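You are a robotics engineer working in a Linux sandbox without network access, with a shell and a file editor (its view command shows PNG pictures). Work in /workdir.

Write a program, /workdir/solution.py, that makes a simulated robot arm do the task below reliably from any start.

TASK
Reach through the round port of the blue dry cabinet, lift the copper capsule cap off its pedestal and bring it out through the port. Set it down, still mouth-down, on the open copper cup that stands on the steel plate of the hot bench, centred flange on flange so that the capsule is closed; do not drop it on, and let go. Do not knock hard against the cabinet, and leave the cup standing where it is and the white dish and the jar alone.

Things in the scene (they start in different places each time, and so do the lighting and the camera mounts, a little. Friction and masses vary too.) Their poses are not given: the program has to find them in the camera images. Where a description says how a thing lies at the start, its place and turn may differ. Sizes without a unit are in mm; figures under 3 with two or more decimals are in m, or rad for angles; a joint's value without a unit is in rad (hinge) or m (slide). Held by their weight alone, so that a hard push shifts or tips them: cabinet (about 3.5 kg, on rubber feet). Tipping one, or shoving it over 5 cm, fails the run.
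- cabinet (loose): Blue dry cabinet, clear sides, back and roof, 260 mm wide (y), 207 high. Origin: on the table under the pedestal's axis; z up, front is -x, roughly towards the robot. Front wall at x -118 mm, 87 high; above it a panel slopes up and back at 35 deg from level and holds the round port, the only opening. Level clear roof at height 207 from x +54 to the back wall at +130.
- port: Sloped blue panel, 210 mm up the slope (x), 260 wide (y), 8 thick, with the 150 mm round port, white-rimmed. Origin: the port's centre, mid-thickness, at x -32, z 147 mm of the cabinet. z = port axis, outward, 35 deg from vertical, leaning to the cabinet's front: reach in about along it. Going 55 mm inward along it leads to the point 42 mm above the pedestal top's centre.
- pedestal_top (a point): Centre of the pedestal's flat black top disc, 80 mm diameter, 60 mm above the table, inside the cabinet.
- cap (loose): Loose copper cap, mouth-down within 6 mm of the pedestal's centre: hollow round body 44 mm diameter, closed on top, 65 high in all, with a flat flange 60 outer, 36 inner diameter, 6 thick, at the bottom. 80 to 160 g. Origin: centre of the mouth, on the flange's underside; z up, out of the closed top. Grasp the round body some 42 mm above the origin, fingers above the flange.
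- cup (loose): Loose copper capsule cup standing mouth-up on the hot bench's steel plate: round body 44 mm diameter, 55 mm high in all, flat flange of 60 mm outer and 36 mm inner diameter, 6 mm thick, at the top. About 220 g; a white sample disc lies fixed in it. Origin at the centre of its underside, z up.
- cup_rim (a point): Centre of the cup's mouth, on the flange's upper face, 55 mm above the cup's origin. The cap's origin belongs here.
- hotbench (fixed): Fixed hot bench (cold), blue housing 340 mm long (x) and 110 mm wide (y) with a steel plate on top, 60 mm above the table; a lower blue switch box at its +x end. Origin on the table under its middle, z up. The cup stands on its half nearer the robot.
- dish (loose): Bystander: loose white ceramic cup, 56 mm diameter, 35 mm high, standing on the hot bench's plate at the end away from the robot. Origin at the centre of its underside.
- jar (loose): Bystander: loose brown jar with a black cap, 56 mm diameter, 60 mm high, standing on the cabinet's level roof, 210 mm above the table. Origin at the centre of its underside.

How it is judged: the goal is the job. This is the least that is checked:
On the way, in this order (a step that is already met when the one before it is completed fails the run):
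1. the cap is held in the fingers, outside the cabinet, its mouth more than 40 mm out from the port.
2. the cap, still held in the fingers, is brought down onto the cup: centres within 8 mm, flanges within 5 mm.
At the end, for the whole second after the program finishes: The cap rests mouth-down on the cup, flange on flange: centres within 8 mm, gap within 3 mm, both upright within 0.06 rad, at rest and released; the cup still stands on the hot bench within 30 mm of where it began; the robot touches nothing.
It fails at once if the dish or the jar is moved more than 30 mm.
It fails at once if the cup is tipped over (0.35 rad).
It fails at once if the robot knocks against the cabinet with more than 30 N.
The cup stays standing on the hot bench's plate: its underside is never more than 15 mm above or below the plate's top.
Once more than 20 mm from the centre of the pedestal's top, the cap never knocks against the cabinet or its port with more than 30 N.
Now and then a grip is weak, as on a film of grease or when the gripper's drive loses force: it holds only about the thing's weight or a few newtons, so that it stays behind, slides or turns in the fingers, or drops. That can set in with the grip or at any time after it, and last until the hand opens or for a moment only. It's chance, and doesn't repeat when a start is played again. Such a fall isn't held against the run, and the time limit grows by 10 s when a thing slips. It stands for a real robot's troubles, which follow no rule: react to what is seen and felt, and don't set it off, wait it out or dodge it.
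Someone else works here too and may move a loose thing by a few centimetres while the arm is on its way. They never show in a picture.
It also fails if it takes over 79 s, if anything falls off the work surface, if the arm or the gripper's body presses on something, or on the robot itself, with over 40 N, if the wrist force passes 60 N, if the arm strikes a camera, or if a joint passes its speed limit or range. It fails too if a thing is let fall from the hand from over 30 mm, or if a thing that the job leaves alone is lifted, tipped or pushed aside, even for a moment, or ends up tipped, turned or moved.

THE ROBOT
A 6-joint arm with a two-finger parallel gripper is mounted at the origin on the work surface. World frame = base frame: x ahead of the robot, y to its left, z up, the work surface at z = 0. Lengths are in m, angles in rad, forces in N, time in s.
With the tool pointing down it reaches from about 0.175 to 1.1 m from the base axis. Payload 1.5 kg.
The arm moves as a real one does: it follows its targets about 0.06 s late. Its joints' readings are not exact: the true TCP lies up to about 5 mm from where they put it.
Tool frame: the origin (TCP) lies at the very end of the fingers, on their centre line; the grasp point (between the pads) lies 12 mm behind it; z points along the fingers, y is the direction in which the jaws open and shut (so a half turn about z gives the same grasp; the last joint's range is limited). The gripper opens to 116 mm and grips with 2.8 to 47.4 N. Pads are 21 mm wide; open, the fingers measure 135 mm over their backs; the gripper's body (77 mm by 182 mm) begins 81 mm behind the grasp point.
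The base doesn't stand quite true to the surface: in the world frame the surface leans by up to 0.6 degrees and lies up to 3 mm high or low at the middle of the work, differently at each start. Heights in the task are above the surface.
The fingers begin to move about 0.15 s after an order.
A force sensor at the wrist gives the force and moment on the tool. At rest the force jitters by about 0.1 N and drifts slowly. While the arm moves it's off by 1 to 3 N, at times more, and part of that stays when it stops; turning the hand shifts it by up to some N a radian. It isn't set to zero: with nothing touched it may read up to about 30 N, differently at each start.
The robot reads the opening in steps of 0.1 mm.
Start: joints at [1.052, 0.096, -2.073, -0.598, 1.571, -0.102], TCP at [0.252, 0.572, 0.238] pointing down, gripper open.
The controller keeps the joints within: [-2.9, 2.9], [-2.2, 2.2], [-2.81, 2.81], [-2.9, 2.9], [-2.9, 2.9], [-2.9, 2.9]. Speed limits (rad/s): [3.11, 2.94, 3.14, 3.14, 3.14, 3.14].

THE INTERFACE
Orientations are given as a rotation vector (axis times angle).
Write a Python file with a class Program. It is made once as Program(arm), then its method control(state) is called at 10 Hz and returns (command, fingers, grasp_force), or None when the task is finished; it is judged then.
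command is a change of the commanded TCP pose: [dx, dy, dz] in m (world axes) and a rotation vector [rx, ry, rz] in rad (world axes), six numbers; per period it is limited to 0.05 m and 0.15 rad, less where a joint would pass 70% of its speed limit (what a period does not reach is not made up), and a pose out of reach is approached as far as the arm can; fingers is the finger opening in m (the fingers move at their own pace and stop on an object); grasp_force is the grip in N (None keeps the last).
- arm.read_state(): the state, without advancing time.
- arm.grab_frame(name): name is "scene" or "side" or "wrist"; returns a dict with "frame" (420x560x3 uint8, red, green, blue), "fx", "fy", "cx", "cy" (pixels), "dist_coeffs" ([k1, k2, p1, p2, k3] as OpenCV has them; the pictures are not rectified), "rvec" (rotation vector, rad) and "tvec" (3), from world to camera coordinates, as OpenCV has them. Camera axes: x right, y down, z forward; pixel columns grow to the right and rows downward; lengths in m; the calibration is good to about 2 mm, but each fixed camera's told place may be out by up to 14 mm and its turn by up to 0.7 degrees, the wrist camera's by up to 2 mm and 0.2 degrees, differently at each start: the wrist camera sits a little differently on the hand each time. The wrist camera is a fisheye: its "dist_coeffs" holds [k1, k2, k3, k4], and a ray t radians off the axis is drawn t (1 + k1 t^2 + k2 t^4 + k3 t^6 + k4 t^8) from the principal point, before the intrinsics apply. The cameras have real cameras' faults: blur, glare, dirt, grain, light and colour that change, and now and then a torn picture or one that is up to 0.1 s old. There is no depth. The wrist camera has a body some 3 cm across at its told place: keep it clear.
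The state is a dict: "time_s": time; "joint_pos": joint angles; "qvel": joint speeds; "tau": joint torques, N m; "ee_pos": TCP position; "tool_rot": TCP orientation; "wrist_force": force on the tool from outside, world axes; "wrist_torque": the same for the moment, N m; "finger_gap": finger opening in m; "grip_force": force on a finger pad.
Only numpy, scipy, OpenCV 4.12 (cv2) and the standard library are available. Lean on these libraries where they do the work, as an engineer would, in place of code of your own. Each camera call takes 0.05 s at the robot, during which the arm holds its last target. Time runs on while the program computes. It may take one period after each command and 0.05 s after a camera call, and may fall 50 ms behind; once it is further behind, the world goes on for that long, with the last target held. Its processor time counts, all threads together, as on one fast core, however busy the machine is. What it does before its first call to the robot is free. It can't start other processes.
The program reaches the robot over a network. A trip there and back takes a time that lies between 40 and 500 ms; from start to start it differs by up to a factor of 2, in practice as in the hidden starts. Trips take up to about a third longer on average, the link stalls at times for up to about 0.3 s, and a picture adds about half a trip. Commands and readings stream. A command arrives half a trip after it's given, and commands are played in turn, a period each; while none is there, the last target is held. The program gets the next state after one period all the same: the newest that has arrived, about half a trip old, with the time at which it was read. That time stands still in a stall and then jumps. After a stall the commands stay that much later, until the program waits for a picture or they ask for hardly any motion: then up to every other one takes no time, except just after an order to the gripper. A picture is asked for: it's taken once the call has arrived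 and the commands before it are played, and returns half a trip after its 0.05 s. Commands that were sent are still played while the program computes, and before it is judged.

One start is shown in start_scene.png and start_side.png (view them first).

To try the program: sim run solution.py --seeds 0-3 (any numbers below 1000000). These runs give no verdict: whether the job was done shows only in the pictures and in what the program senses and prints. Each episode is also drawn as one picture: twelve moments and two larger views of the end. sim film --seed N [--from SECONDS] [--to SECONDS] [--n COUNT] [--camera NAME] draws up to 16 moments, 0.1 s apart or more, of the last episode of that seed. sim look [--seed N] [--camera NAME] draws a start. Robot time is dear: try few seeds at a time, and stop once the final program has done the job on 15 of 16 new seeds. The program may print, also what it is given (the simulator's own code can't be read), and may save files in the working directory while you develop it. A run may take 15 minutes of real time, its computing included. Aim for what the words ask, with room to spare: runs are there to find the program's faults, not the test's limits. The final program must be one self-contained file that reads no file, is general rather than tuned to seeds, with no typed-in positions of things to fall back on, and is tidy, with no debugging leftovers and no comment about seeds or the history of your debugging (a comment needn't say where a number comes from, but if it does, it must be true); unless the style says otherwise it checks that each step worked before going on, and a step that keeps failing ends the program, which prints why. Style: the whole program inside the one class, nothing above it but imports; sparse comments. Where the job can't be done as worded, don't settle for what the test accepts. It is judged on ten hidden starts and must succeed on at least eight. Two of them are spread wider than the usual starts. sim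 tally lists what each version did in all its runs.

View /workdir/start_scene.png

View /workdir/start_side.png

```bash
cd /workdir; ls -la; sim --help; sim run --help; sim look --help; sim film --help; nproc; python3 -c "import cv2,scipy,numpy;print(cv2.__version__,scipy.__version__,numpy.__version__)"; python3 -c "import matplotlib"
```

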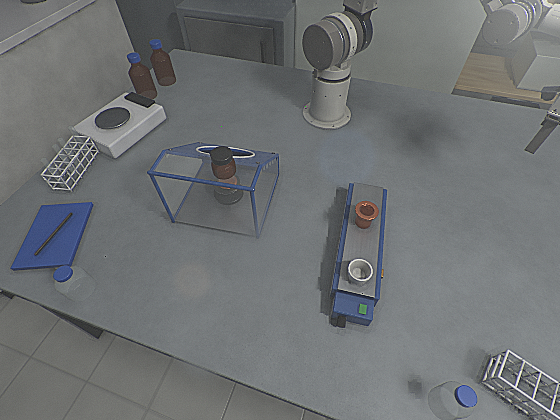

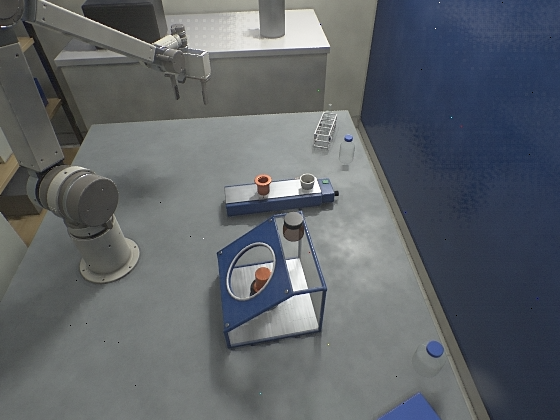

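```text
total 712
drwxr-xr-x  3 agent agent   4096 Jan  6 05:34 .
drwxr-xr-x 23 root  root    4096 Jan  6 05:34 ..
drwxr-xr-x  2 agent agent   4096 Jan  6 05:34 pics
-rw-r--r--  1 agent agent 404446 Jan  1  1970 start_scene.png
-rw-r--r--  1 agent agent 309379 Jan  1  1970 start_side.png
usage: sim [-h] {run,look,film,tally} ...

positional arguments:
  {run,look,film,tally}

options:
  -h, --help            show this help message and exit
usage: sim run [-h] [--seeds SEEDS] [--film] program

positional arguments:
  program

options:
  -h, --help     show this help message and exit
  --seeds SEEDS
  --film
usage: sim look [-h] [--seed SEED] [--camera CAMERA]

options:
  -h, --help       show this help message and exit
  --seed SEED
  --camera CAMERA
usage: sim film [-h] [--seed SEED] [--from START] [--to STOP] [--n N]
                [--camera CAMERA]

options:
  -h, --help       show this help message and exit
  --seed SEED
  --from START
  --to STOP
  --n N
  --camera CAMERA
4
4.12.0 1.16.1 2.3.5
Traceback (most recent call last):
  File "<string>", line 1, in <module>
    import matplotlib
ModuleNotFoundError: No module named 'matplotlib'
```

```bash
cd /workdir; ls pics; for s in 0 1 2 3 4 5; do sim look --seed $s; done; sim look --seed 0 --camera wrist; ls pics; sim tally
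```

```text
picture: /workdir/pics/look_1.png
picture: /workdir/pics/look_2.png
picture: /workdir/pics/look_3.png
picture: /workdir/pics/look_4.png
picture: /workdir/pics/look_5.png
picture: /workdir/pics/look_6.png
picture: /workdir/pics/look_7.png
look_1.png
look_2.png
look_3.png
look_4.png
look_5.png
look_6.png
look_7.png
no runs yet
```

```bash
cd /workdir; python3 -c "
import cv2,numpy as np
I=[cv2.imread(f'pics/look_{i}.png') for i in range(1,8)]
print([i.shape for i in I])
cv2.imwrite('m.png',np.vstack([np.hstack(I[0:2]),np.hstack(I[2:4]),np.hstack(I[4:6])]))"
```

View /workdir/m.png

View /workdir/pics/look_7.png

```text
[(420, 560, 3), (420, 560, 3), (420, 560, 3), (420, 560, 3), (420, 560, 3), (420, 560, 3), (420, 560, 3)]
```

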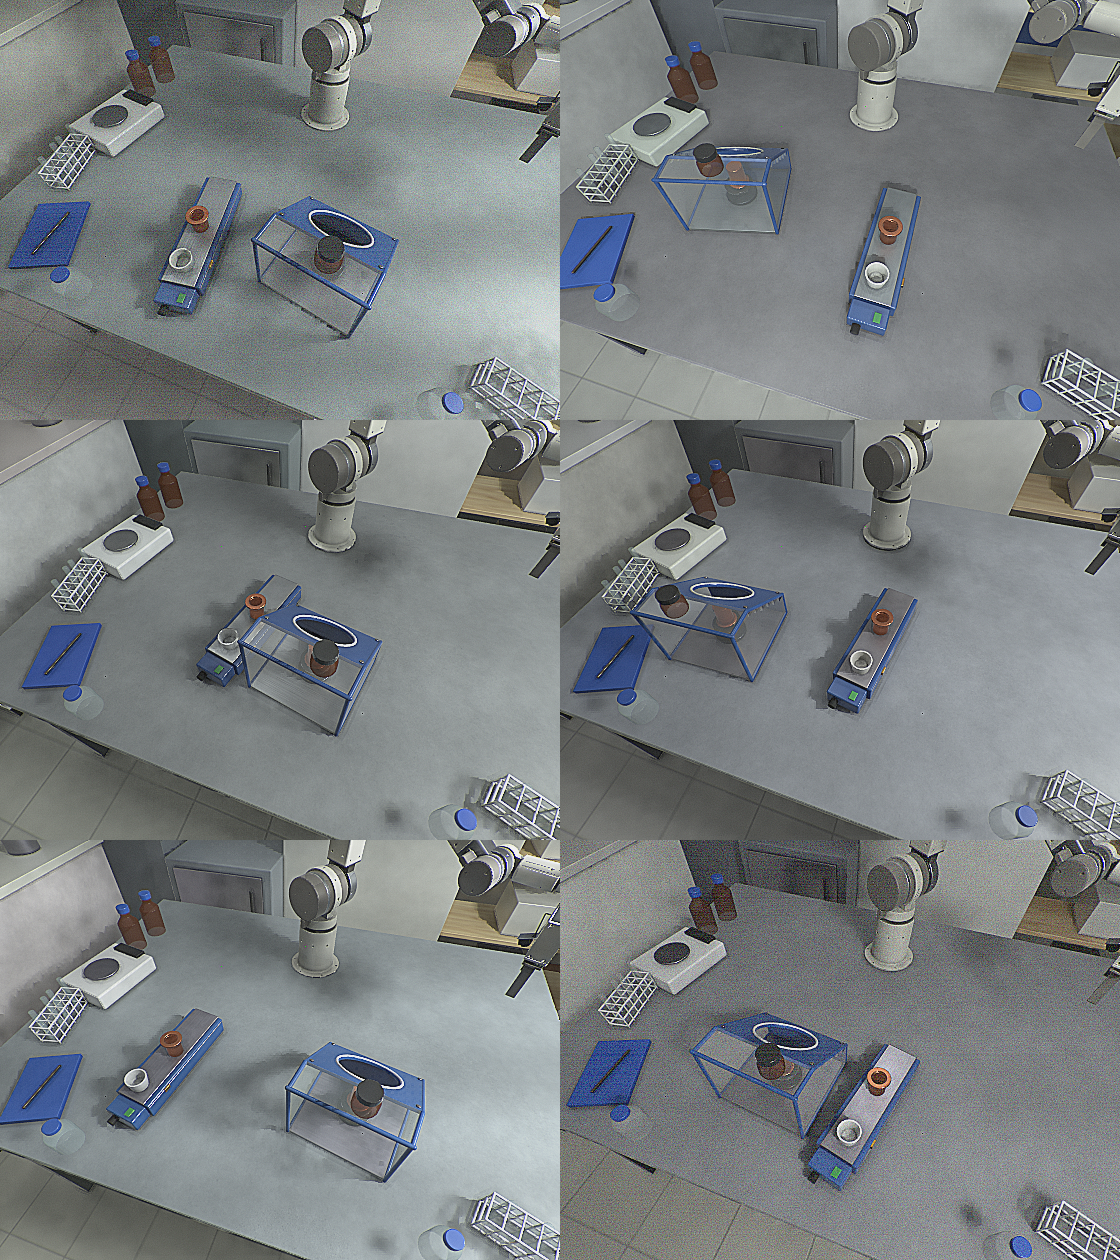

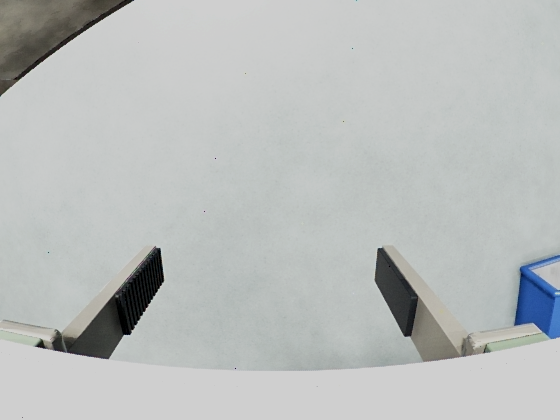

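```bash
cd /workdir; mkdir -p d; cat > probe.py <<'E'
import numpy as np, cv2, pickle, time
from scipy.spatial.transform import Rotation as Ro
np.set_printoptions(precision=4,suppress=True,linewidth=150)
class Program:
    def __init__(s,arm):
        s.arm=arm; s.g=s.run(); s.log=[]; s.fr=[]; s.f=0.08
    def control(s,st):
        s.st=st
        try: c=next(s.g)
        except StopIteration:
            pickle.dump((s.log,s.fr),open('d/p_%d.pkl'%(time.time()*1000%1e9),'wb')); return None
        s.log.append((st,c))
        return c,s.f,20
    def grab(s,n):
        f=s.arm.grab_frame(n); st=s.arm.read_state(); s.fr.append((n,f,st)); return f,st
    def move(s,p,R,T):
        p0=s.p;R0=s.R; rv=(R*R0.inv()).as_rotvec(); n=int(T*10); a=0
        for i in range(1,n+1):
            b=.5-.5*np.cos(np.pi*i/n)
            yield np.r_[(p-p0)*(b-a),rv*(b-a)]; a=b
        s.p=p;s.R=R
        for i in range(10):
            yield np.zeros(6)
        print(s.st['time_s'],s.st['ee_pos']-p,(Ro.from_rotvec(s.st['tool_rot'])*R.inv()).as_rotvec(),s.st['joint_pos'],s.st['wrist_force'])
    def run(s):
        print(s.st)
        s.p=np.array(s.st['ee_pos']); s.R=Ro.from_rotvec(s.st['tool_rot']); print(s.R.as_matrix())
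        for n in ['scene','side','wrist']:
            f,st=s.grab(n); R=cv2.Rodrigues(np.array(f['rvec']))[0]; C=-R.T@f['tvec']
            print(n,st['time_s'],{k:v for k,v in f.items() if k!='frame'},C)
        print(s.R.inv().apply(C-s.p), s.R.as_matrix().T@R.T)
        R0=s.R
        Rd=Ro.from_euler('z',0)*R0
        yield from s.move(np.array([.4,.25,.42]),Rd,2); s.grab('wrist')
        yield from s.move(np.array([.4,0,.42]),Rd,1.5); s.grab('wrist')
        Rt=Ro.from_euler('y',-35,degrees=True)*Rd
        yield from s.move(np.array([.36,0,.36]),Rt,1.5); s.grab('wrist'); s.grab('side');s.grab('scene')
        yield from s.move(np.array([.36,-.2,.34]),Ro.from_euler('z',-.3)*Rt,1.5); s.grab('wrist')
        yield from s.move(np.array([.4,.15,.32]),Ro.from_euler('z',-.3)*Rt,2); s.grab('wrist')
E
sim run probe.py --seeds 0-1; ls d
```

```text
seed 0: ran (18.55 s)
  peaks (forces smoothed over 0.04 s; joint_speed as a share of its limit): {'wrist_N': 0.79, 'joint_speed': 0.37}
  printed:
    {'time_s': 0.0, 'joint_pos': array([ 1.0525,  0.096 , -2.0738, -0.5975,  1.5708, -0.1025]), 'qvel': array([ 0.002 , -0.001 , -0.0039, -0.002 , -0.0029,  0.0001]), 'tau': array([ -0.019 , -20.5219,  16.3813,  -2.3772,  -0.0053,   0.0045]), 'ee_pos': array([0.2522, 0.5713, 0.2377]), 'tool_rot': array([ 2.6315,  1.7147, -0.0022]), 'wrist_force': array([  4.5563,   8.8201, -14.7776]), 'wrist_torque': array([ 0.2069, -0.2653, -0.0936]), 'grip_force': 0.0, 'finger_gap': 0.11596}
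    [[ 0.4039  0.9148 -0.0008]
     [ 0.9148 -0.4039 -0.0014]
     [-0.0016 -0.0002 -1.    ]]
    scene 0.2667 {'fx': 320.88875, 'fy': 320.94125, 'cx': 280.62, 'cy': 202.71, 'dist_coeffs': array([-0.0328,  0.0366, -0.0002,  0.    , -0.0126]), 'rvec': array([ 1.5405,  2.1692, -0.7138]), 'tvec': array([ 0.1636, -0.3241,  1.2496])} [1.0163 0.1596 0.7969]
    side 0.6417 {'fx': 378.0991666666667, 'fy': 377.6208333333334, 'cx': 283.57166666666666, 'cy': 209.75083333333333, 'dist_coeffs': array([-0.0562,  0.0644,  0.0006,  0.0008, -0.0208]), 'rvec': array([ 2.347 , -0.1033,  0.042 ]), 'tvec': array([-0.5544,  0.1335,  1.2024])} [ 0.4864 -0.8083  0.9386]
    wrist 0.9917 {'fx': 366.8875, 'fy': 366.625, 'cx': 279.5, 'cy': 209.5, 'dist_coeffs': array([-0.012,  0.   ,  0.   ,  0.   ]), 'rvec': array([-2.8217,  0.595 ,  0.0777]), 'tvec': array([-0.0075,  0.5685,  0.5853])} [0.2896 0.6383 0.4179]
    [ 0.076   0.0071 -0.1803] [[ 0.0002 -0.9662 -0.2578]
     [ 1.      0.      0.0007]
     [-0.0007 -0.2578  0.9662]]
    3.9917 [0.0004 0.0001 0.0013] [ 0.0017 -0.0016 -0.0006] [ 0.4226 -0.4168 -2.1032 -0.1165  1.5708 -0.7318] [  4.4759   9.0125 -14.953 ]
    6.8667 [ 0.0001 -0.      0.0011] [ 0.0013 -0.0013 -0.001 ] [-0.1605 -0.6006 -2.2014 -0.0306  1.5708 -1.3145] [  4.5606   9.0355 -14.8435]
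    9.7417 [0.     0.0005 0.0001] [ 0.0013 -0.0003  0.0008] [-0.2904 -1.0926 -2.7457 -0.6726  1.7358 -1.3951] [  4.5488   8.8212 -13.8223]
    13.35 [0.0001 0.0001 0.0005] [ 0.0015 -0.0006  0.    ] [-0.841  -0.8013 -2.7115 -0.8794  1.8703 -1.6116] [  7.0003   8.212  -13.8475]
    16.7417 [0.0002 0.001  0.001 ] [ 0.001  -0.0014  0.0021] [ 0.4259 -0.5693 -2.6591 -1.0022  1.1809 -0.5276] [  6.9172   8.0359 -13.8465]
seed 1: ran (17.18 s)
  peaks (forces smoothed over 0.04 s; joint_speed as a share of its limit): {'wrist_N': 0.8, 'joint_speed': 0.37}
  printed:
    {'time_s': 0.0, 'joint_pos': array([ 1.0525,  0.096 , -2.0738, -0.5975,  1.5708, -0.1025]), 'qvel': array([-0.0007,  0.0007, -0.0033,  0.0002,  0.0042,  0.003 ]), 'tau': array([ -0.1682, -28.1867,  16.4806,  -2.3836,   0.0038,   0.0105]), 'ee_pos': array([0.2522, 0.5713, 0.2377]), 'tool_rot': array([ 2.6315,  1.7147, -0.0022]), 'wrist_force': array([ 1.3308, -8.3636, -3.8094]), 'wrist_torque': array([-0.082 ,  0.0402, -0.104 ]), 'grip_force': 0.0, 'finger_gap': 0.11596}
    [[ 0.4039  0.9148 -0.0008]
     [ 0.9148 -0.4039 -0.0014]
     [-0.0016 -0.0002 -1.    ]]
    scene 0.1667 {'fx': 320.88875, 'fy': 320.94125, 'cx': 280.62, 'cy': 202.71, 'dist_coeffs': array([-0.0328,  0.0366, -0.0002,  0.    , -0.0126]), 'rvec': array([ 1.5893,  2.1001, -0.726 ]), 'tvec': array([ 0.131 , -0.3399,  1.2253])} [1.029  0.1431 0.7448]
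    side 0.4083 {'fx': 378.0991666666667, 'fy': 377.6208333333334, 'cx': 283.57166666666666, 'cy': 209.75083333333333, 'dist_coeffs': array([-0.0562,  0.0644,  0.0006,  0.0008, -0.0208]), 'rvec': array([ 2.3673, -0.1516,  0.0189]), 'tvec': array([-0.5514,  0.1562,  1.2061])} [ 0.4936 -0.7887  0.9578]
    wrist 0.6417 {'fx': 366.8875, 'fy': 366.625, 'cx': 279.5, 'cy': 209.5, 'dist_coeffs': array([-0.012,  0.   ,  0.   ,  0.   ]), 'rvec': array([-2.8217,  0.595 ,  0.0777]), 'tvec': array([-0.0075,  0.5685,  0.5853])} [0.2896 0.6383 0.4179]
    [ 0.076   0.0071 -0.1803] [[ 0.0002 -0.9662 -0.2578]
     [ 1.      0.      0.0007]
     [-0.0007 -0.2578  0.9662]]
    3.6417 [0.0004 0.0002 0.0013] [ 0.0018 -0.0017 -0.0006] [ 0.4226 -0.4169 -2.1032 -0.1165  1.5708 -0.7318] [ 1.3279 -8.1076 -3.9236]
    6.3917 [ 0.0001 -0.0001  0.001 ] [ 0.0013 -0.0013 -0.0011] [-0.1606 -0.6005 -2.2014 -0.0306  1.5708 -1.3145] [ 1.18   -8.168  -3.6272]
    9.1333 [0.     0.0005 0.0001] [ 0.0012 -0.0004  0.0008] [-0.2904 -1.0927 -2.7457 -0.6727  1.7358 -1.3951] [-1.6099 -8.1492 -2.6227]
    12.3333 [0.0001 0.0001 0.0005] [ 0.0016 -0.0005  0.    ] [-0.841  -0.801  -2.7114 -0.8794  1.8703 -1.6116] [-2.6824 -8.1385 -2.6547]
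    15.5833 [0.0002 0.001  0.001 ] [ 0.001  -0.0014  0.002 ] [ 0.4258 -0.5693 -2.6591 -1.0023  1.1809 -0.5276] [-2.8352 -8.4198 -2.7757]
seed 0 drawn, picture: /workdir/pics/film_2_0.png
seed 1 drawn, picture: /workdir/pics/film_2_1.png
2 run
p_215122895.pkl
p_215124301.pkl
```

```bash
cd /workdir; python3 -c "
import cv2,numpy as np,pickle,glob
rows=[]
for p in sorted(glob.glob('d/p_*')):
    log,fr=pickle.load(open(p,'rb'))
    I=[f['frame'][:,:,::-1] for n,f,s in fr[3:] if n!='scene']
    rows+=[np.hstack(I[:3]),np.hstack(I[3:6])]
cv2.imwrite('m.png',np.vstack(rows))"
```

View /workdir/m.png

View /workdir/pics/film_2_0.png

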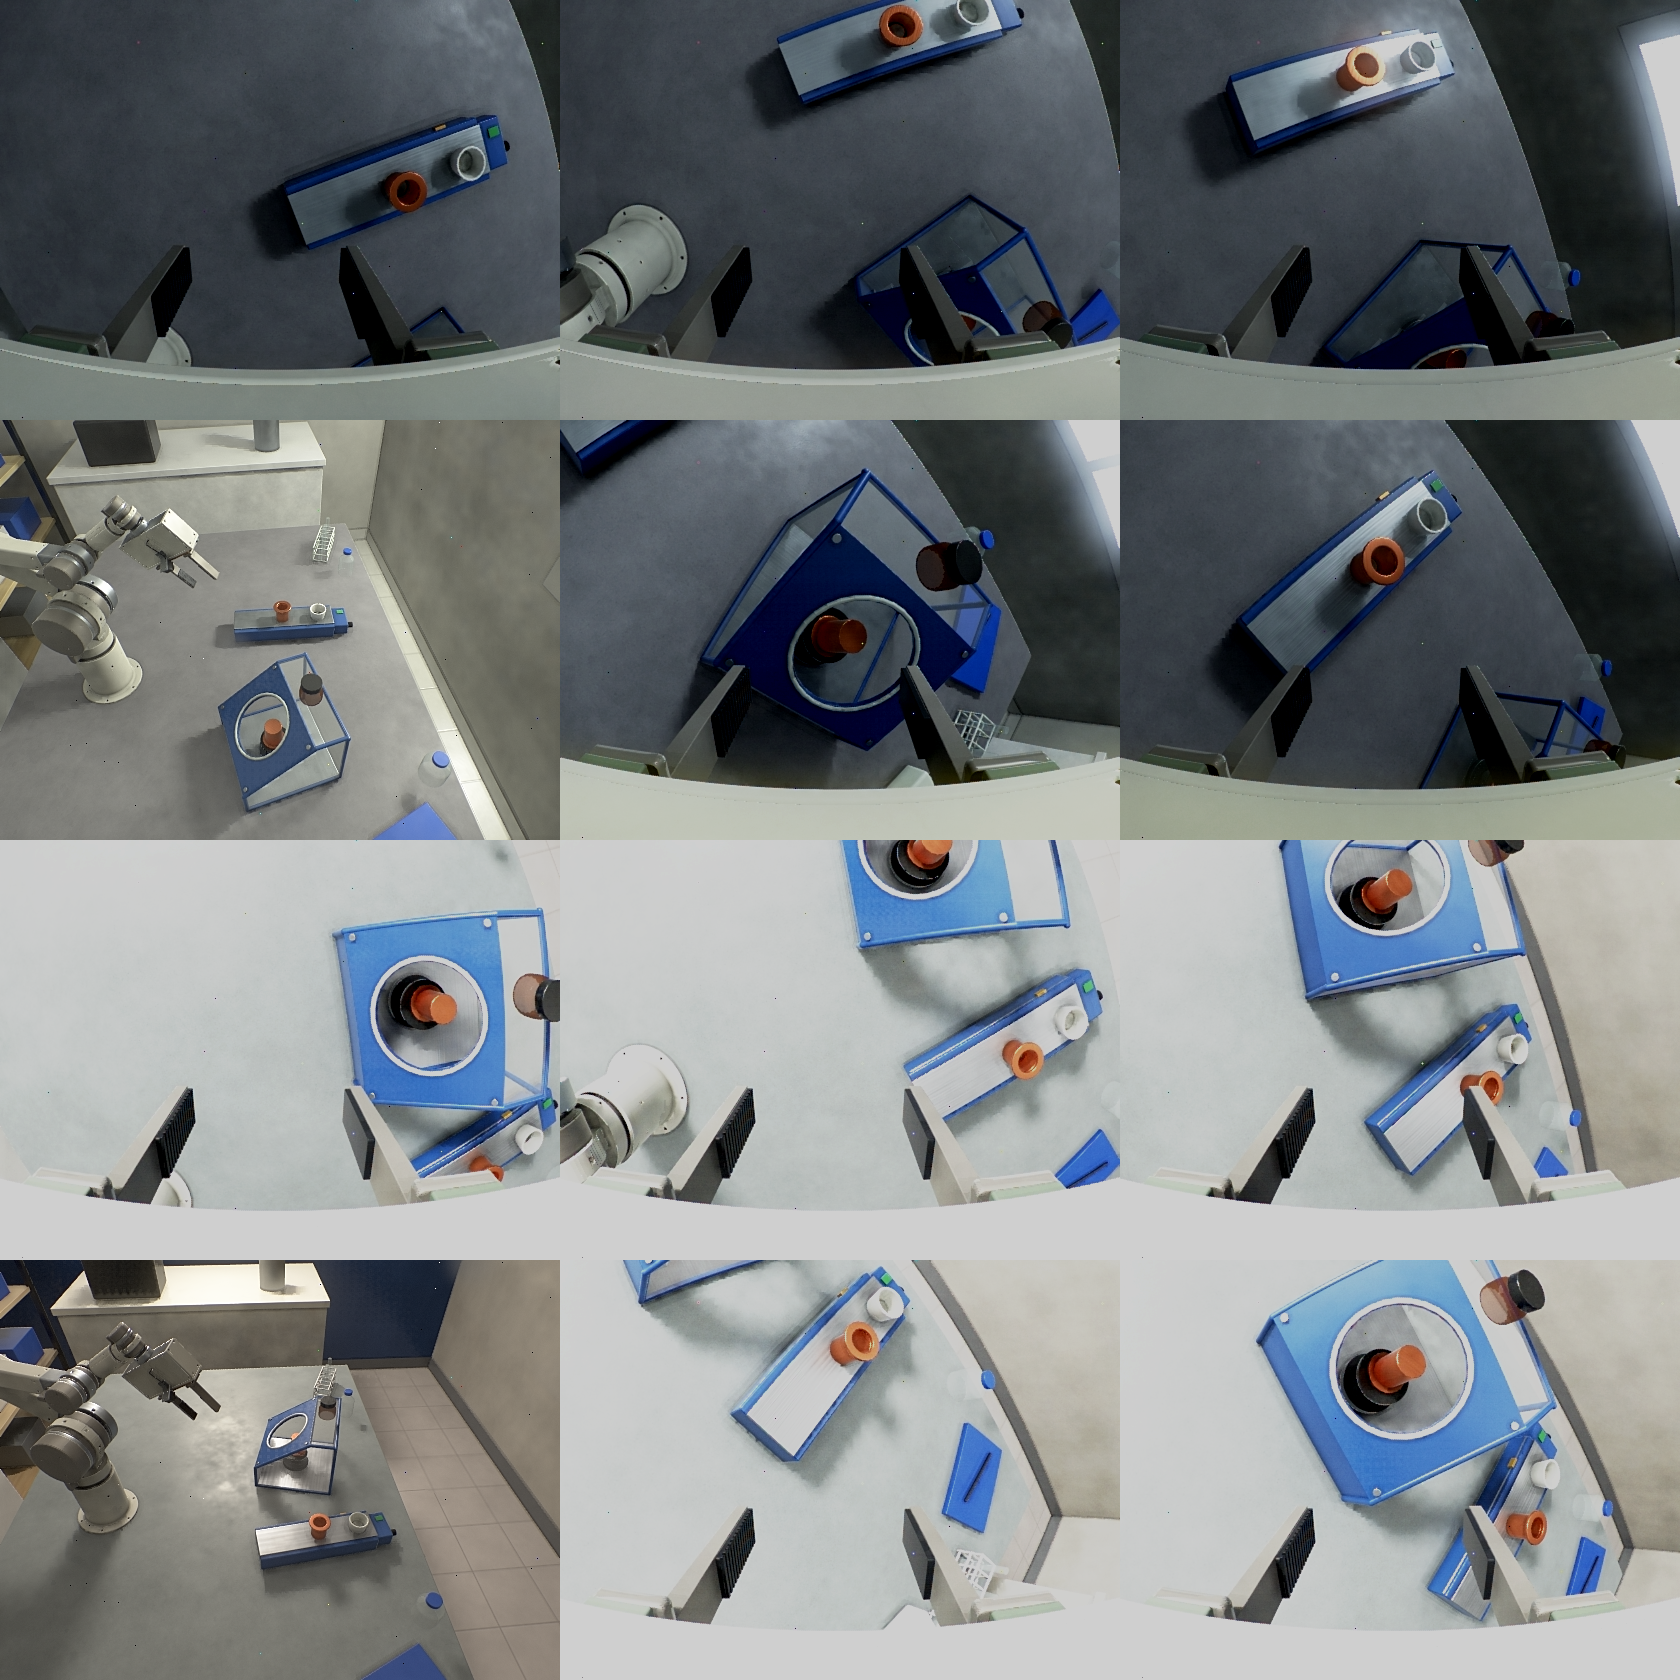

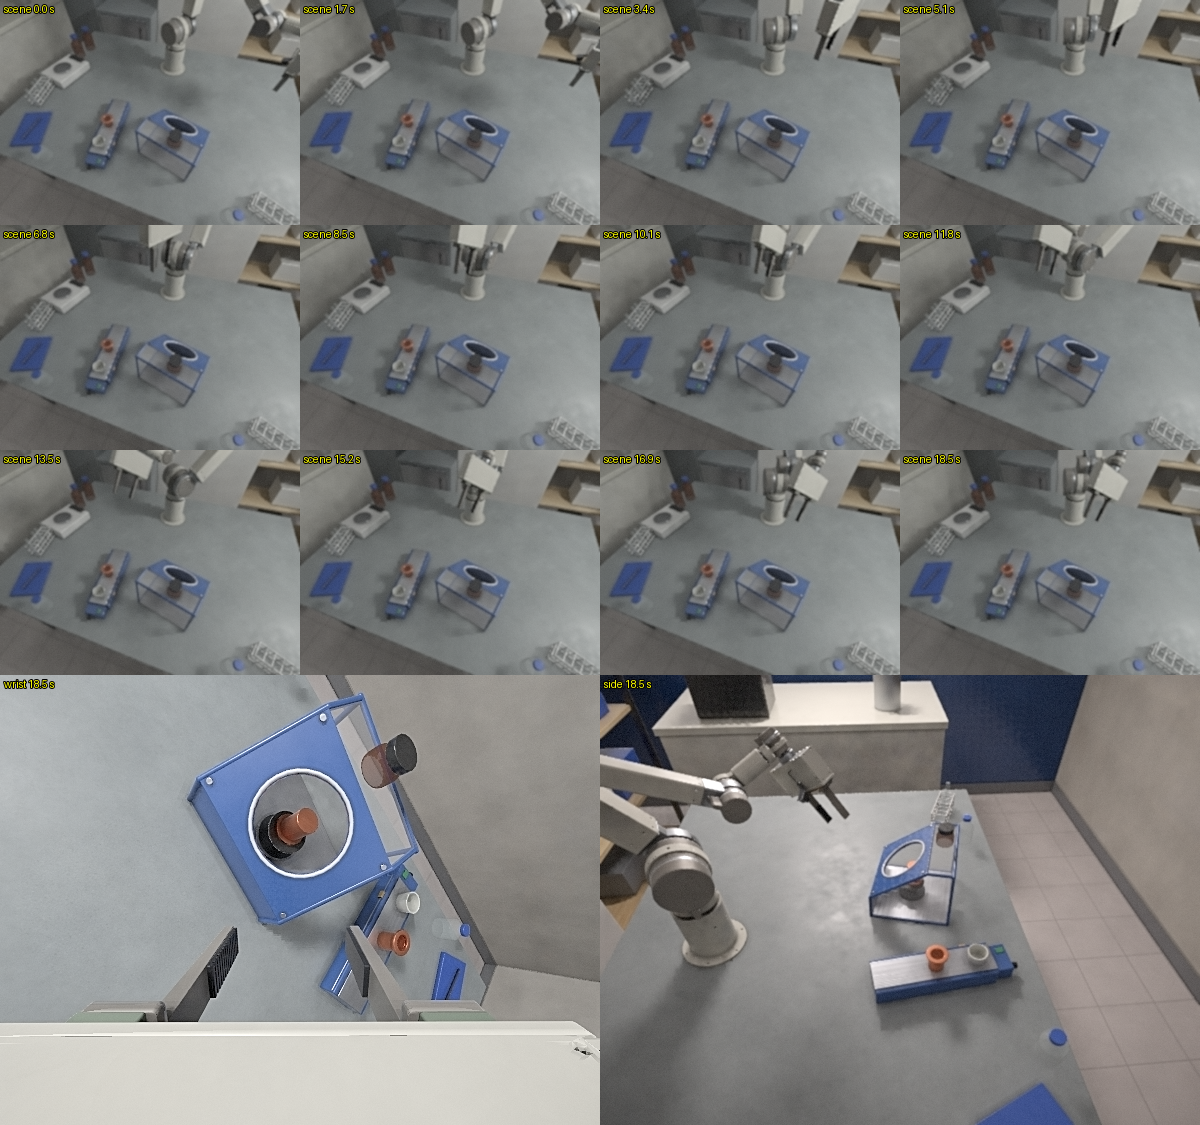

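```bash
cd /workdir; cat > kin.py <<'E'
import numpy as np,pickle,glob
from scipy.spatial.transform import Rotation as Ro
from scipy.optimize import least_squares
np.set_printoptions(precision=4,suppress=True,linewidth=150)
log,fr=pickle.load(open(sorted(glob.glob('d/p_*'))[0],'rb'))
Q=np.array([s['joint_pos'] for s,c in log]);P=np.array([s['ee_pos'] for s,c in log]);R=Ro.from_rotvec([s['tool_rot'] for s,c in log])
import itertools
best=[]
ax={'x':[1,0,0],'y':[0,1,0],'z':[0,0,1]}
A=[(s+k,np.array(v)*(1 if s=='+' else -1)) for k,v in ax.items() for s in '+-']
for c in itertools.product(A[2:4],A[2:4],A,A,A):
    W=[np.array([0,0,1])]+[a[1] for a in c]
    r=Ro.identity(len(Q))
    for i in range(6): r=r*Ro.from_rotvec(Q[:,i:i+1]*W[i])
    M=r.inv()*R; best.append(((M*M[0].inv()).magnitude().max(),[a[0] for a in c],W,M[0].as_matrix()))
best.sort(key=lambda b:b[0])
for e,n,W,M in best[:4]:
    r=Ro.identity(len(Q)); B=[r.as_matrix()]
    for i in range(6): r=r*Ro.from_rotvec(Q[:,i:i+1]*W[i]); B.append(r.as_matrix())
    B=np.concatenate(B,2).reshape(-1,21); x=np.linalg.lstsq(B,P.ravel(),rcond=1e-6)[0]
    print(e,n,M,x.reshape(7,3),np.abs(B@x-P.ravel()).max(),sep='\n')
print([ (round(s['time_s'],2),round(s['finger_gap'],4)) for s,c in log[:25]])
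E
python3 kin.py
cat > snap.py <<'E'
import pickle,time
class Program:
    def __init__(s,arm): s.arm=arm
    def control(s,st):
        k='%d'%(time.time()*1000%1e9); print(k)
        pickle.dump([s.arm.grab_frame(n) for n in('scene','side')],open('d/s_%s.pkl'%k,'wb')); print(s.arm.read_state()['time_s'])
E
sim run snap.py --seeds 2-13 | grep -v -e peaks -e printed -e drawn | paste - - -
python3 -c "
import cv2,numpy as np,pickle,glob
I=[pickle.load(open(p,'rb'))[1]['frame'][:,:,::-1] for p in sorted(glob.glob('d/s_*'))]
cv2.imwrite('m.png',np.vstack([np.hstack(I[i:i+3]) for i in range(0,12,3)]))"
```

View /workdir/m.png

```text
1.1457372517703787e-15
['+y', '-y', '+y', '+z', '-y']
[[-0. -1. -0.]
 [-0.  0. -1.]
 [ 1.  0. -0.]]
[[ 0.     -0.      0.1435]
 [ 0.      0.016   0.1435]
 [ 0.      0.016   0.4728]
 [ 0.      0.016   0.4937]
 [ 0.      0.016   0.0843]
 [ 0.     -0.1207  0.0843]
 [ 0.     -0.1207 -0.    ]]
1.3877787807814457e-15
0.5497086848385732
['+y', '-y', '+y', '-y', '-z']
[[ 1. -0. -0.]
 [-0. -1.  0.]
 [-0. -0. -1.]]
[[-0.0565 -0.1743  0.2459]
 [-0.2657  0.0237  0.2459]
 [-0.122   0.0237  0.8759]
 [ 0.2109  0.0237  0.8213]
 [ 0.5987  0.0237  0.3118]
 [ 0.0642  0.0237  0.0488]
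 [ 0.1673 -0.0576  0.0488]]
0.04112877952568014
0.5497086848385736
['+y', '-y', '+y', '+y', '+z']
[[-1. -0. -0.]
 [ 0. -1.  0.]
 [-0.  0.  1.]]
[[-0.0932 -0.2557  0.1623]
 [-0.3466  0.0185  0.1623]
 [-0.3085  0.0185  0.739 ]
 [ 0.0182  0.0185  0.9431]
 [ 0.209   0.0185  0.8194]
 [ 0.3959  0.0185  0.0483]
 [-0.2781 -0.035   0.0483]]
0.030569980411633724
0.5497087291304654
['+y', '-y', '+y', '+x', '+x']
[[-0.  0.  1.]
 [ 1.  0.  0.]
 [-0.  1. -0.]]
[[ 0.0086 -0.0013  0.1627]
 [-0.0367  0.0129  0.1627]
 [-0.0054  0.0129  0.5079]
 [ 0.0429  0.0129  0.5222]
 [ 0.0875  0.0129  0.4369]
 [ 0.0875 -0.2321 -0.0077]
 [ 0.0875 -0.0001 -0.0127]]
0.011134045812507376
[(0.0, 0.116), (0.74, 0.116), (0.84, 0.116), (0.93, 0.1156), (1.04, 0.1049), (1.14, 0.0922), (1.24, 0.082), (1.33, 0.0803), (1.43, 0.0801), (1.54, 0.0799), (1.64, 0.0799), (1.73, 0.0799), (1.84, 0.0799), (1.94, 0.0799), (2.04, 0.0799), (2.14, 0.0799), (2.24, 0.0799), (2.34, 0.0799), (2.44, 0.0799), (2.54, 0.0799), (2.64, 0.0799), (2.74, 0.0799), (2.84, 0.0799), (2.94, 0.0799), (3.04, 0.0799)]
seed 2: ran (2.04 s)	    215557886	    0.6333
seed 3: ran (1.84 s)	    215558068	    0.475
seed 4: ran (2.04 s)	    215557974	    0.625
seed 5: ran (1.75 s)	    215558133	    0.3917
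seed 6: ran (1.86 s)	    215564461	    0.4833
seed 7: ran (2.01 s)	    215564201	    0.6083
seed 8: ran (1.79 s)	    215564593	    0.4333
seed 9: ran (1.92 s)	    215564414	    0.5417
seed 10: ran (1.83 s)	    215572301	    0.4667
seed 11: ran (1.94 s)	    215572555	    0.55
seed 12: ran (1.89 s)	    215572569	    0.5167
seed 13: ran (1.88 s)	    215572647	    0.5083
12 run
```

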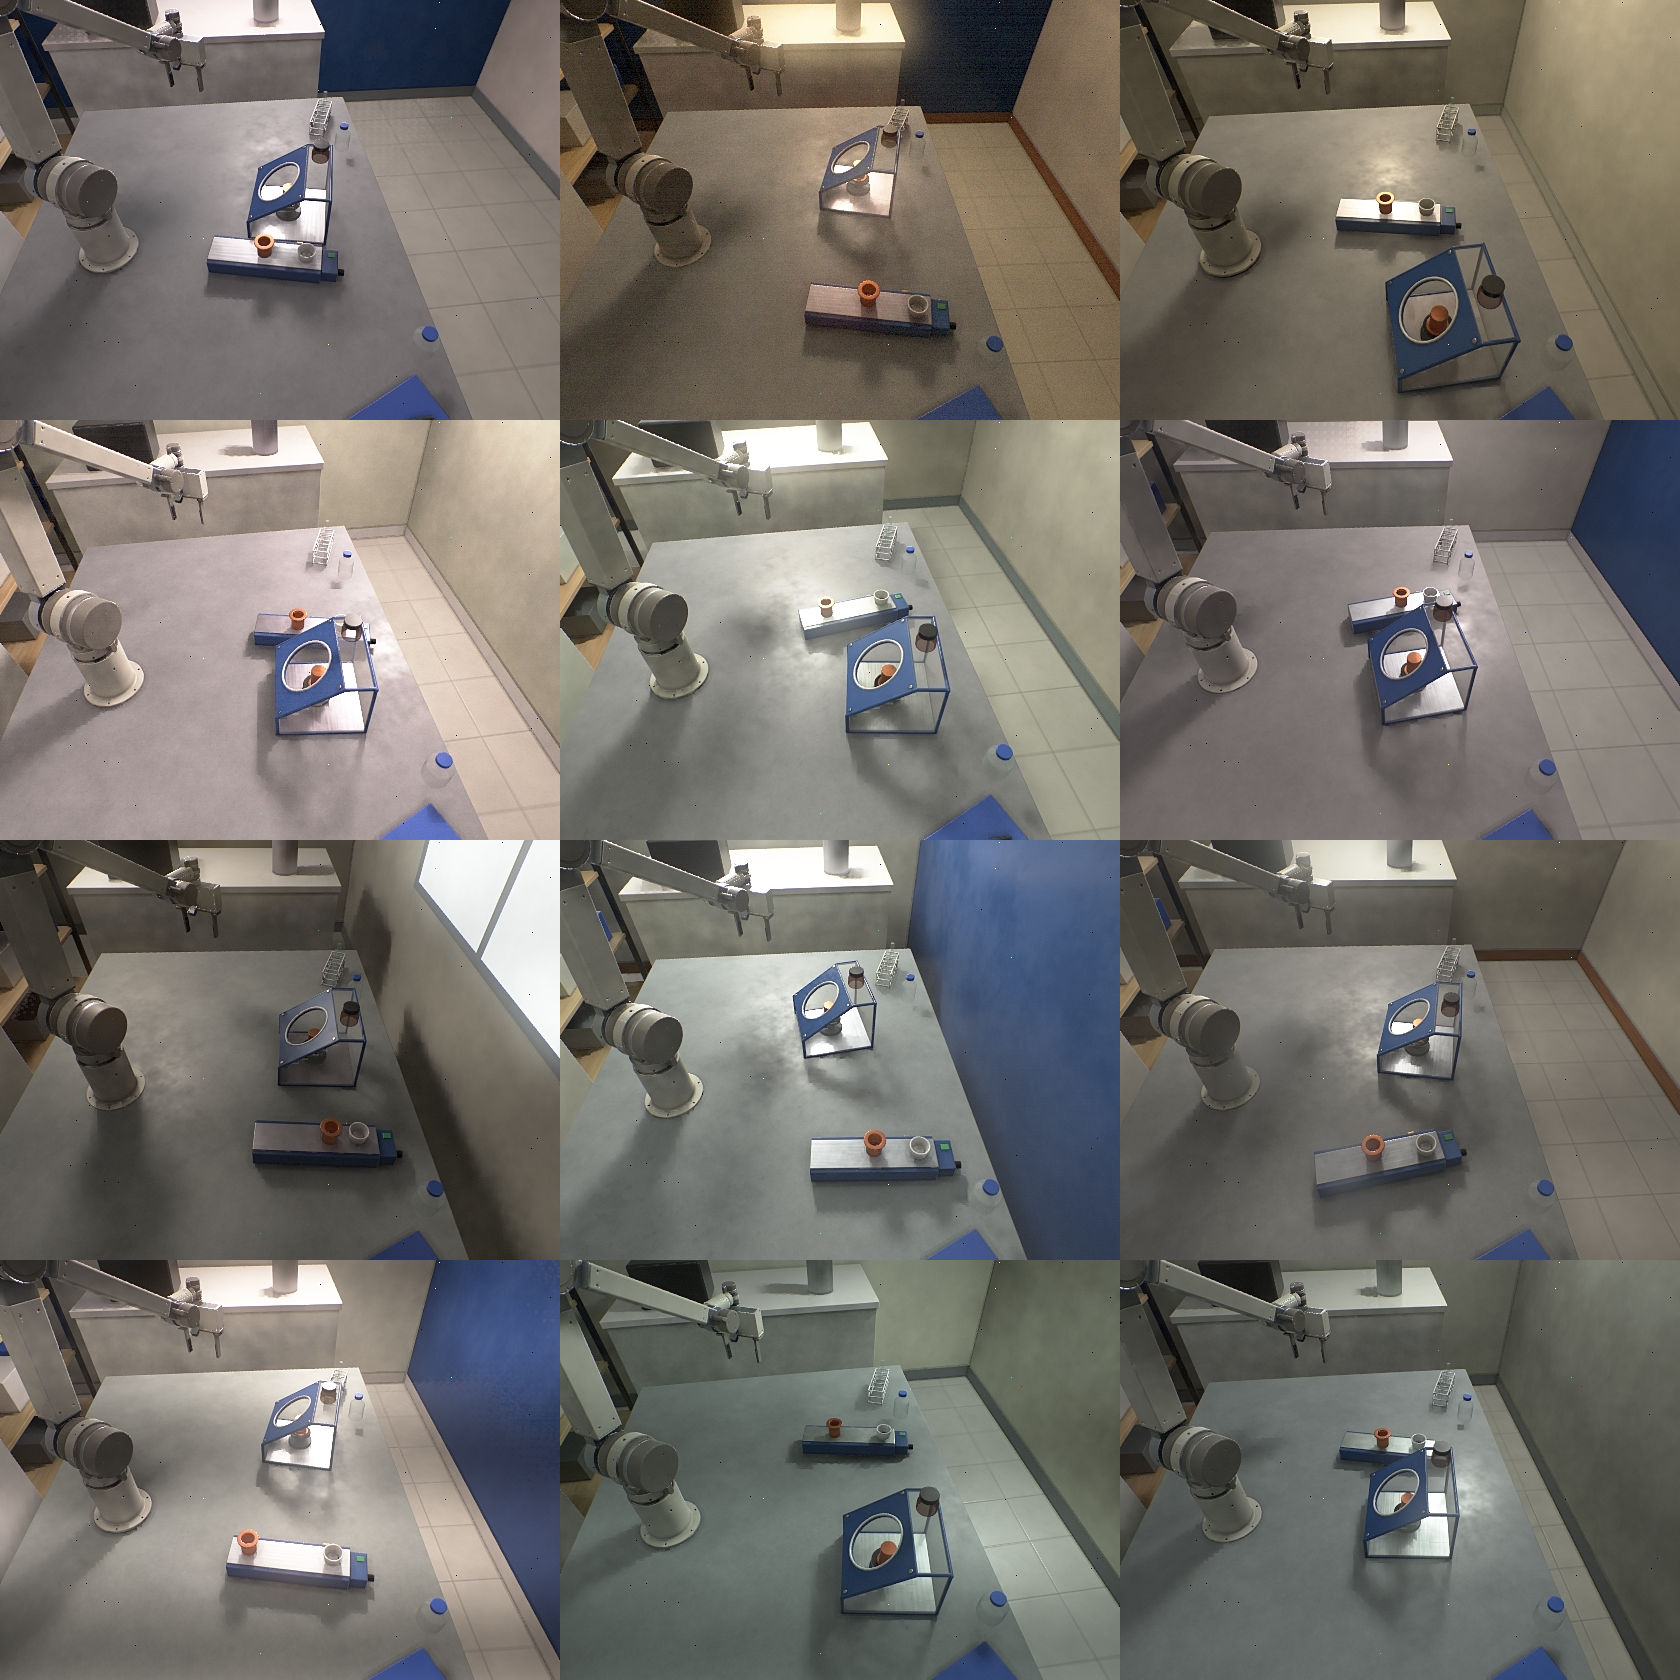

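```bash
cd /workdir; cat > c1.py <<'E'
import numpy as np,cv2,pickle,glob,time
from types import SimpleNamespace as NS
np.set_printoptions(precision=3,suppress=True,linewidth=150)
def view(f):
    R=cv2.Rodrigues(np.array(f['rvec'],float))[0]
    rgb=cv2.GaussianBlur(cv2.medianBlur(f['frame'],3).astype(np.float32),(0,0),.6) if len(f['dist_coeffs'])==4 else cv2.GaussianBlur(f['frame'].astype(np.float32),(0,0),.8)
    s=rgb[::6,::6].reshape(-1,3)+5; s=s/s.mean(1,keepdims=True); g=s[np.ptp(s,axis=1)<.6]
    rgb/=np.median(g,0)
    r,g,b=cv2.split(rgb); tot=r+g+b+40
    return NS(f=f,R=R,t=f['tvec'],eye=-R.T@f['tvec'],rgb=rgb,white=np.log(r+20),blue=np.clip((b-r)/tot/.15,0,1),copper=np.clip((r-.7*g-.3*b)/tot/.2,0,1))
def proj(v,P):
    f=v.f;k=f['dist_coeffs'];c=P@v.R.T+v.t;x,y,z=c[...,0],c[...,1],c[...,2]
    r=np.hypot(x,y)+1e-9
    if len(k)==4: t=np.arctan2(r,z); s=t*np.polyval([*k[::-1],1],t*t)/r
    else: t=np.minimum(r/np.maximum(z,1e-3),1.3); s=t*np.polyval([k[4],k[1],k[0],1],t*t)/r
    return np.stack([f['fx']*x*s+f['cx'],f['fy']*y*s+f['cy']],-1)
def samp(im,uv): 
    return cv2.remap(im,uv.astype(np.float32),None,cv2.INTER_LINEAR,borderMode=cv2.BORDER_REPLICATE)
T=np.radians(35);U=np.array([np.cos(T),0,np.sin(T)]);Y=np.array([0,1.,0]);A=np.cross(U,Y);PC=np.array([-.032,0,.147])
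def Rz(a): return cv2.Rodrigues(np.array([0,0,a],float))[0]
def ring(r,n=24,h=.005):
    a=np.arange(n)[:,None]*2*np.pi/n; return PC+h*A+r*(np.cos(a)*U+np.sin(a)*Y)
def grid(c,hx,hy,st):
    x,y=np.meshgrid(np.arange(-hx,hx+1e-6,st),np.arange(-hy,hy+1e-6,st));return np.c_[x.ravel()+c[0],y.ravel()+c[1],0*x.ravel()]
def rect(m):
    s=np.linspace(-.85,.85,6);o=np.ones(6);return PC+.004*A+np.outer(np.r_[s,s,o,-o]*(.105+m),U)+np.outer(np.r_[o,-o,s,s]*(.13+m),Y)
def score(v,G,yaw):
    R=Rz(yaw); at=lambda im,P:samp(im,proj(v,G[:,None]+P@R.T))
    out=at(v.blue,ring(.093))
    rim=np.clip((at(v.white,ring(.077))-at(v.white,ring(.089)))/.5,-1,1)
    return (rim*(.3+.7*out)).mean(1)+.5*(at(v.blue,rect(-.006))-at(v.blue,rect(.012))).mean(1)
def cab(v):
    G=grid((.6,0),.35,.6,.006)
    b=samp(cv2.blur(v.blue,(5,5)),proj(v,G[:,None]+ring(.1,8))).mean(1)-.5*samp(v.blue,proj(v,G[:,None]+ring(.04,4))).mean(1)
    G=G[np.argsort(-b)[:1200]]
    ys=np.radians(np.arange(-56,57,8));S=np.array([score(v,G,y) for y in ys]);i,j=np.unravel_index(S.argmax(),S.shape)
    far=np.linalg.norm(G-G[j],axis=1)>.05
    sec=S[:,far].max()
    G=grid(G[j],.01,.01,.002);ys=ys[i]+np.radians(np.arange(-8,9,2));S=np.array([score(v,G,y) for y in ys]);i,j=np.unravel_index(S.argmax(),S.shape)
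    return G[j],ys[i],S.max(),sec
def circ(r,z,n=8):
    a=np.arange(n)*2*np.pi/n;return np.c_[r*np.cos(a),r*np.sin(a),z+0*a]
def cup(vs,c):
    G=grid((.6,0),.35,.6,.006);S=[]
    for v in vs:
        s=samp(v.copper,proj(v,G[:,None]+np.r_[circ(.024,.115),circ(.012,.08,4)])).mean(1)-samp(v.copper,proj(v,G[:,None]+circ(.065,.1))).mean(1)
        S.append(cv2.GaussianBlur(cv2.dilate(s.reshape(201,-1),np.ones((5,5))),(0,0),1.5).ravel())
    S=np.mean(S,0)+np.min(S,0);S[np.linalg.norm(G-c,axis=1)<.16]=0
    j=S.argmax();return G[j],S[j],S[np.linalg.norm(G-G[j],axis=1)>.08].max()
if __name__=='__main__':
    I=[]
    for p in sorted(glob.glob('d/s_*')):
        vs=[view(f) for f in pickle.load(open(p,'rb'))];t=time.time()
        c,y,s,s2=cab(vs[1]);u,a,b=cup(vs,c)
        print(c[:2],'r %.2f yaw %.0f bearing %.0f  s %.2f %.2f'%(np.hypot(*c[:2]),np.degrees(y),np.degrees(np.arctan2(c[1],c[0])),s,s2),u[:2],'%.2f %.2f'%(a,b),(u-c)@Rz(y),'%.2f'%(time.time()-t))
        im=vs[1].f['frame'][:,:,::-1].copy()
        for q in proj(vs[1],np.r_[np.r_[ring(.077),rect(0)]@Rz(y).T+c,circ(.03,.115)+u]): cv2.circle(im,tuple(int(round(k)) for k in q),1,(0,255,0),-1)
        I.append(im[100:400,180:440])
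    cv2.imwrite('m.png',cv2.resize(np.vstack([np.hstack(I[i:i+4]) for i in range(0,12,4)]),None,fx=1.4,fy=1.4))
E
python3 c1.py
```

View /workdir/m.png

```text
[0.61  0.114] r 0.62 yaw -10 bearing 11  s 1.31 0.43 [ 0.508 -0.102] 1.42 0.14 [-0.063 -0.23   0.   ] 0.32
[0.594 0.246] r 0.64 yaw -10 bearing 22  s 0.73 0.28 [ 0.58  -0.276] 1.52 0.22 [ 0.077 -0.517  0.   ] 0.29
[ 0.608 -0.336] r 0.69 yaw 2 bearing -29  s 1.44 0.41 [0.502 0.072] 1.05 0.11 [-0.092  0.411  0.   ] 0.28
[ 0.626 -0.128] r 0.64 yaw -4 bearing -12  s 1.34 0.43 [0.61  0.108] 1.34 0.13 [-0.032  0.234  0.   ] 0.29
[ 0.646 -0.148] r 0.66 yaw -6 bearing -13  s 1.33 0.36 [0.484 0.168] 0.60 0.10 [-0.194  0.297  0.   ] 0.35
[ 0.584 -0.08 ] r 0.59 yaw 10 bearing -8  s 1.38 0.44 [0.562 0.222] 1.16 0.13 [0.031 0.301 0.   ] 0.32
[0.666 0.132] r 0.68 yaw 0 bearing 11  s 0.42 0.33 [ 0.67  -0.246] 1.50 0.16 [ 0.004 -0.378  0.   ] 0.32
[0.526 0.26 ] r 0.59 yaw 10 bearing 26  s 1.25 0.33 [ 0.622 -0.288] 1.57 0.13 [-0.001 -0.556  0.   ] 0.29
[0.618 0.18 ] r 0.64 yaw -6 bearing 16  s 1.04 0.34 [ 0.466 -0.276] 1.23 0.10 [-0.104 -0.469  0.   ] 0.28
[0.612 0.312] r 0.69 yaw -10 bearing 27  s 0.78 0.21 [ 0.424 -0.216] 1.38 0.09 [-0.093 -0.553  0.   ] 0.28
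[ 0.636 -0.246] r 0.68 yaw -8 bearing -21  s 1.42 0.37 [0.562 0.294] 1.45 0.10 [-0.148  0.524  0.   ] 0.30
[ 0.554 -0.068] r 0.56 yaw -6 bearing -7  s 1.31 0.35 [0.502 0.246] 1.45 0.05 [-0.085  0.307  0.   ] 0.35
```

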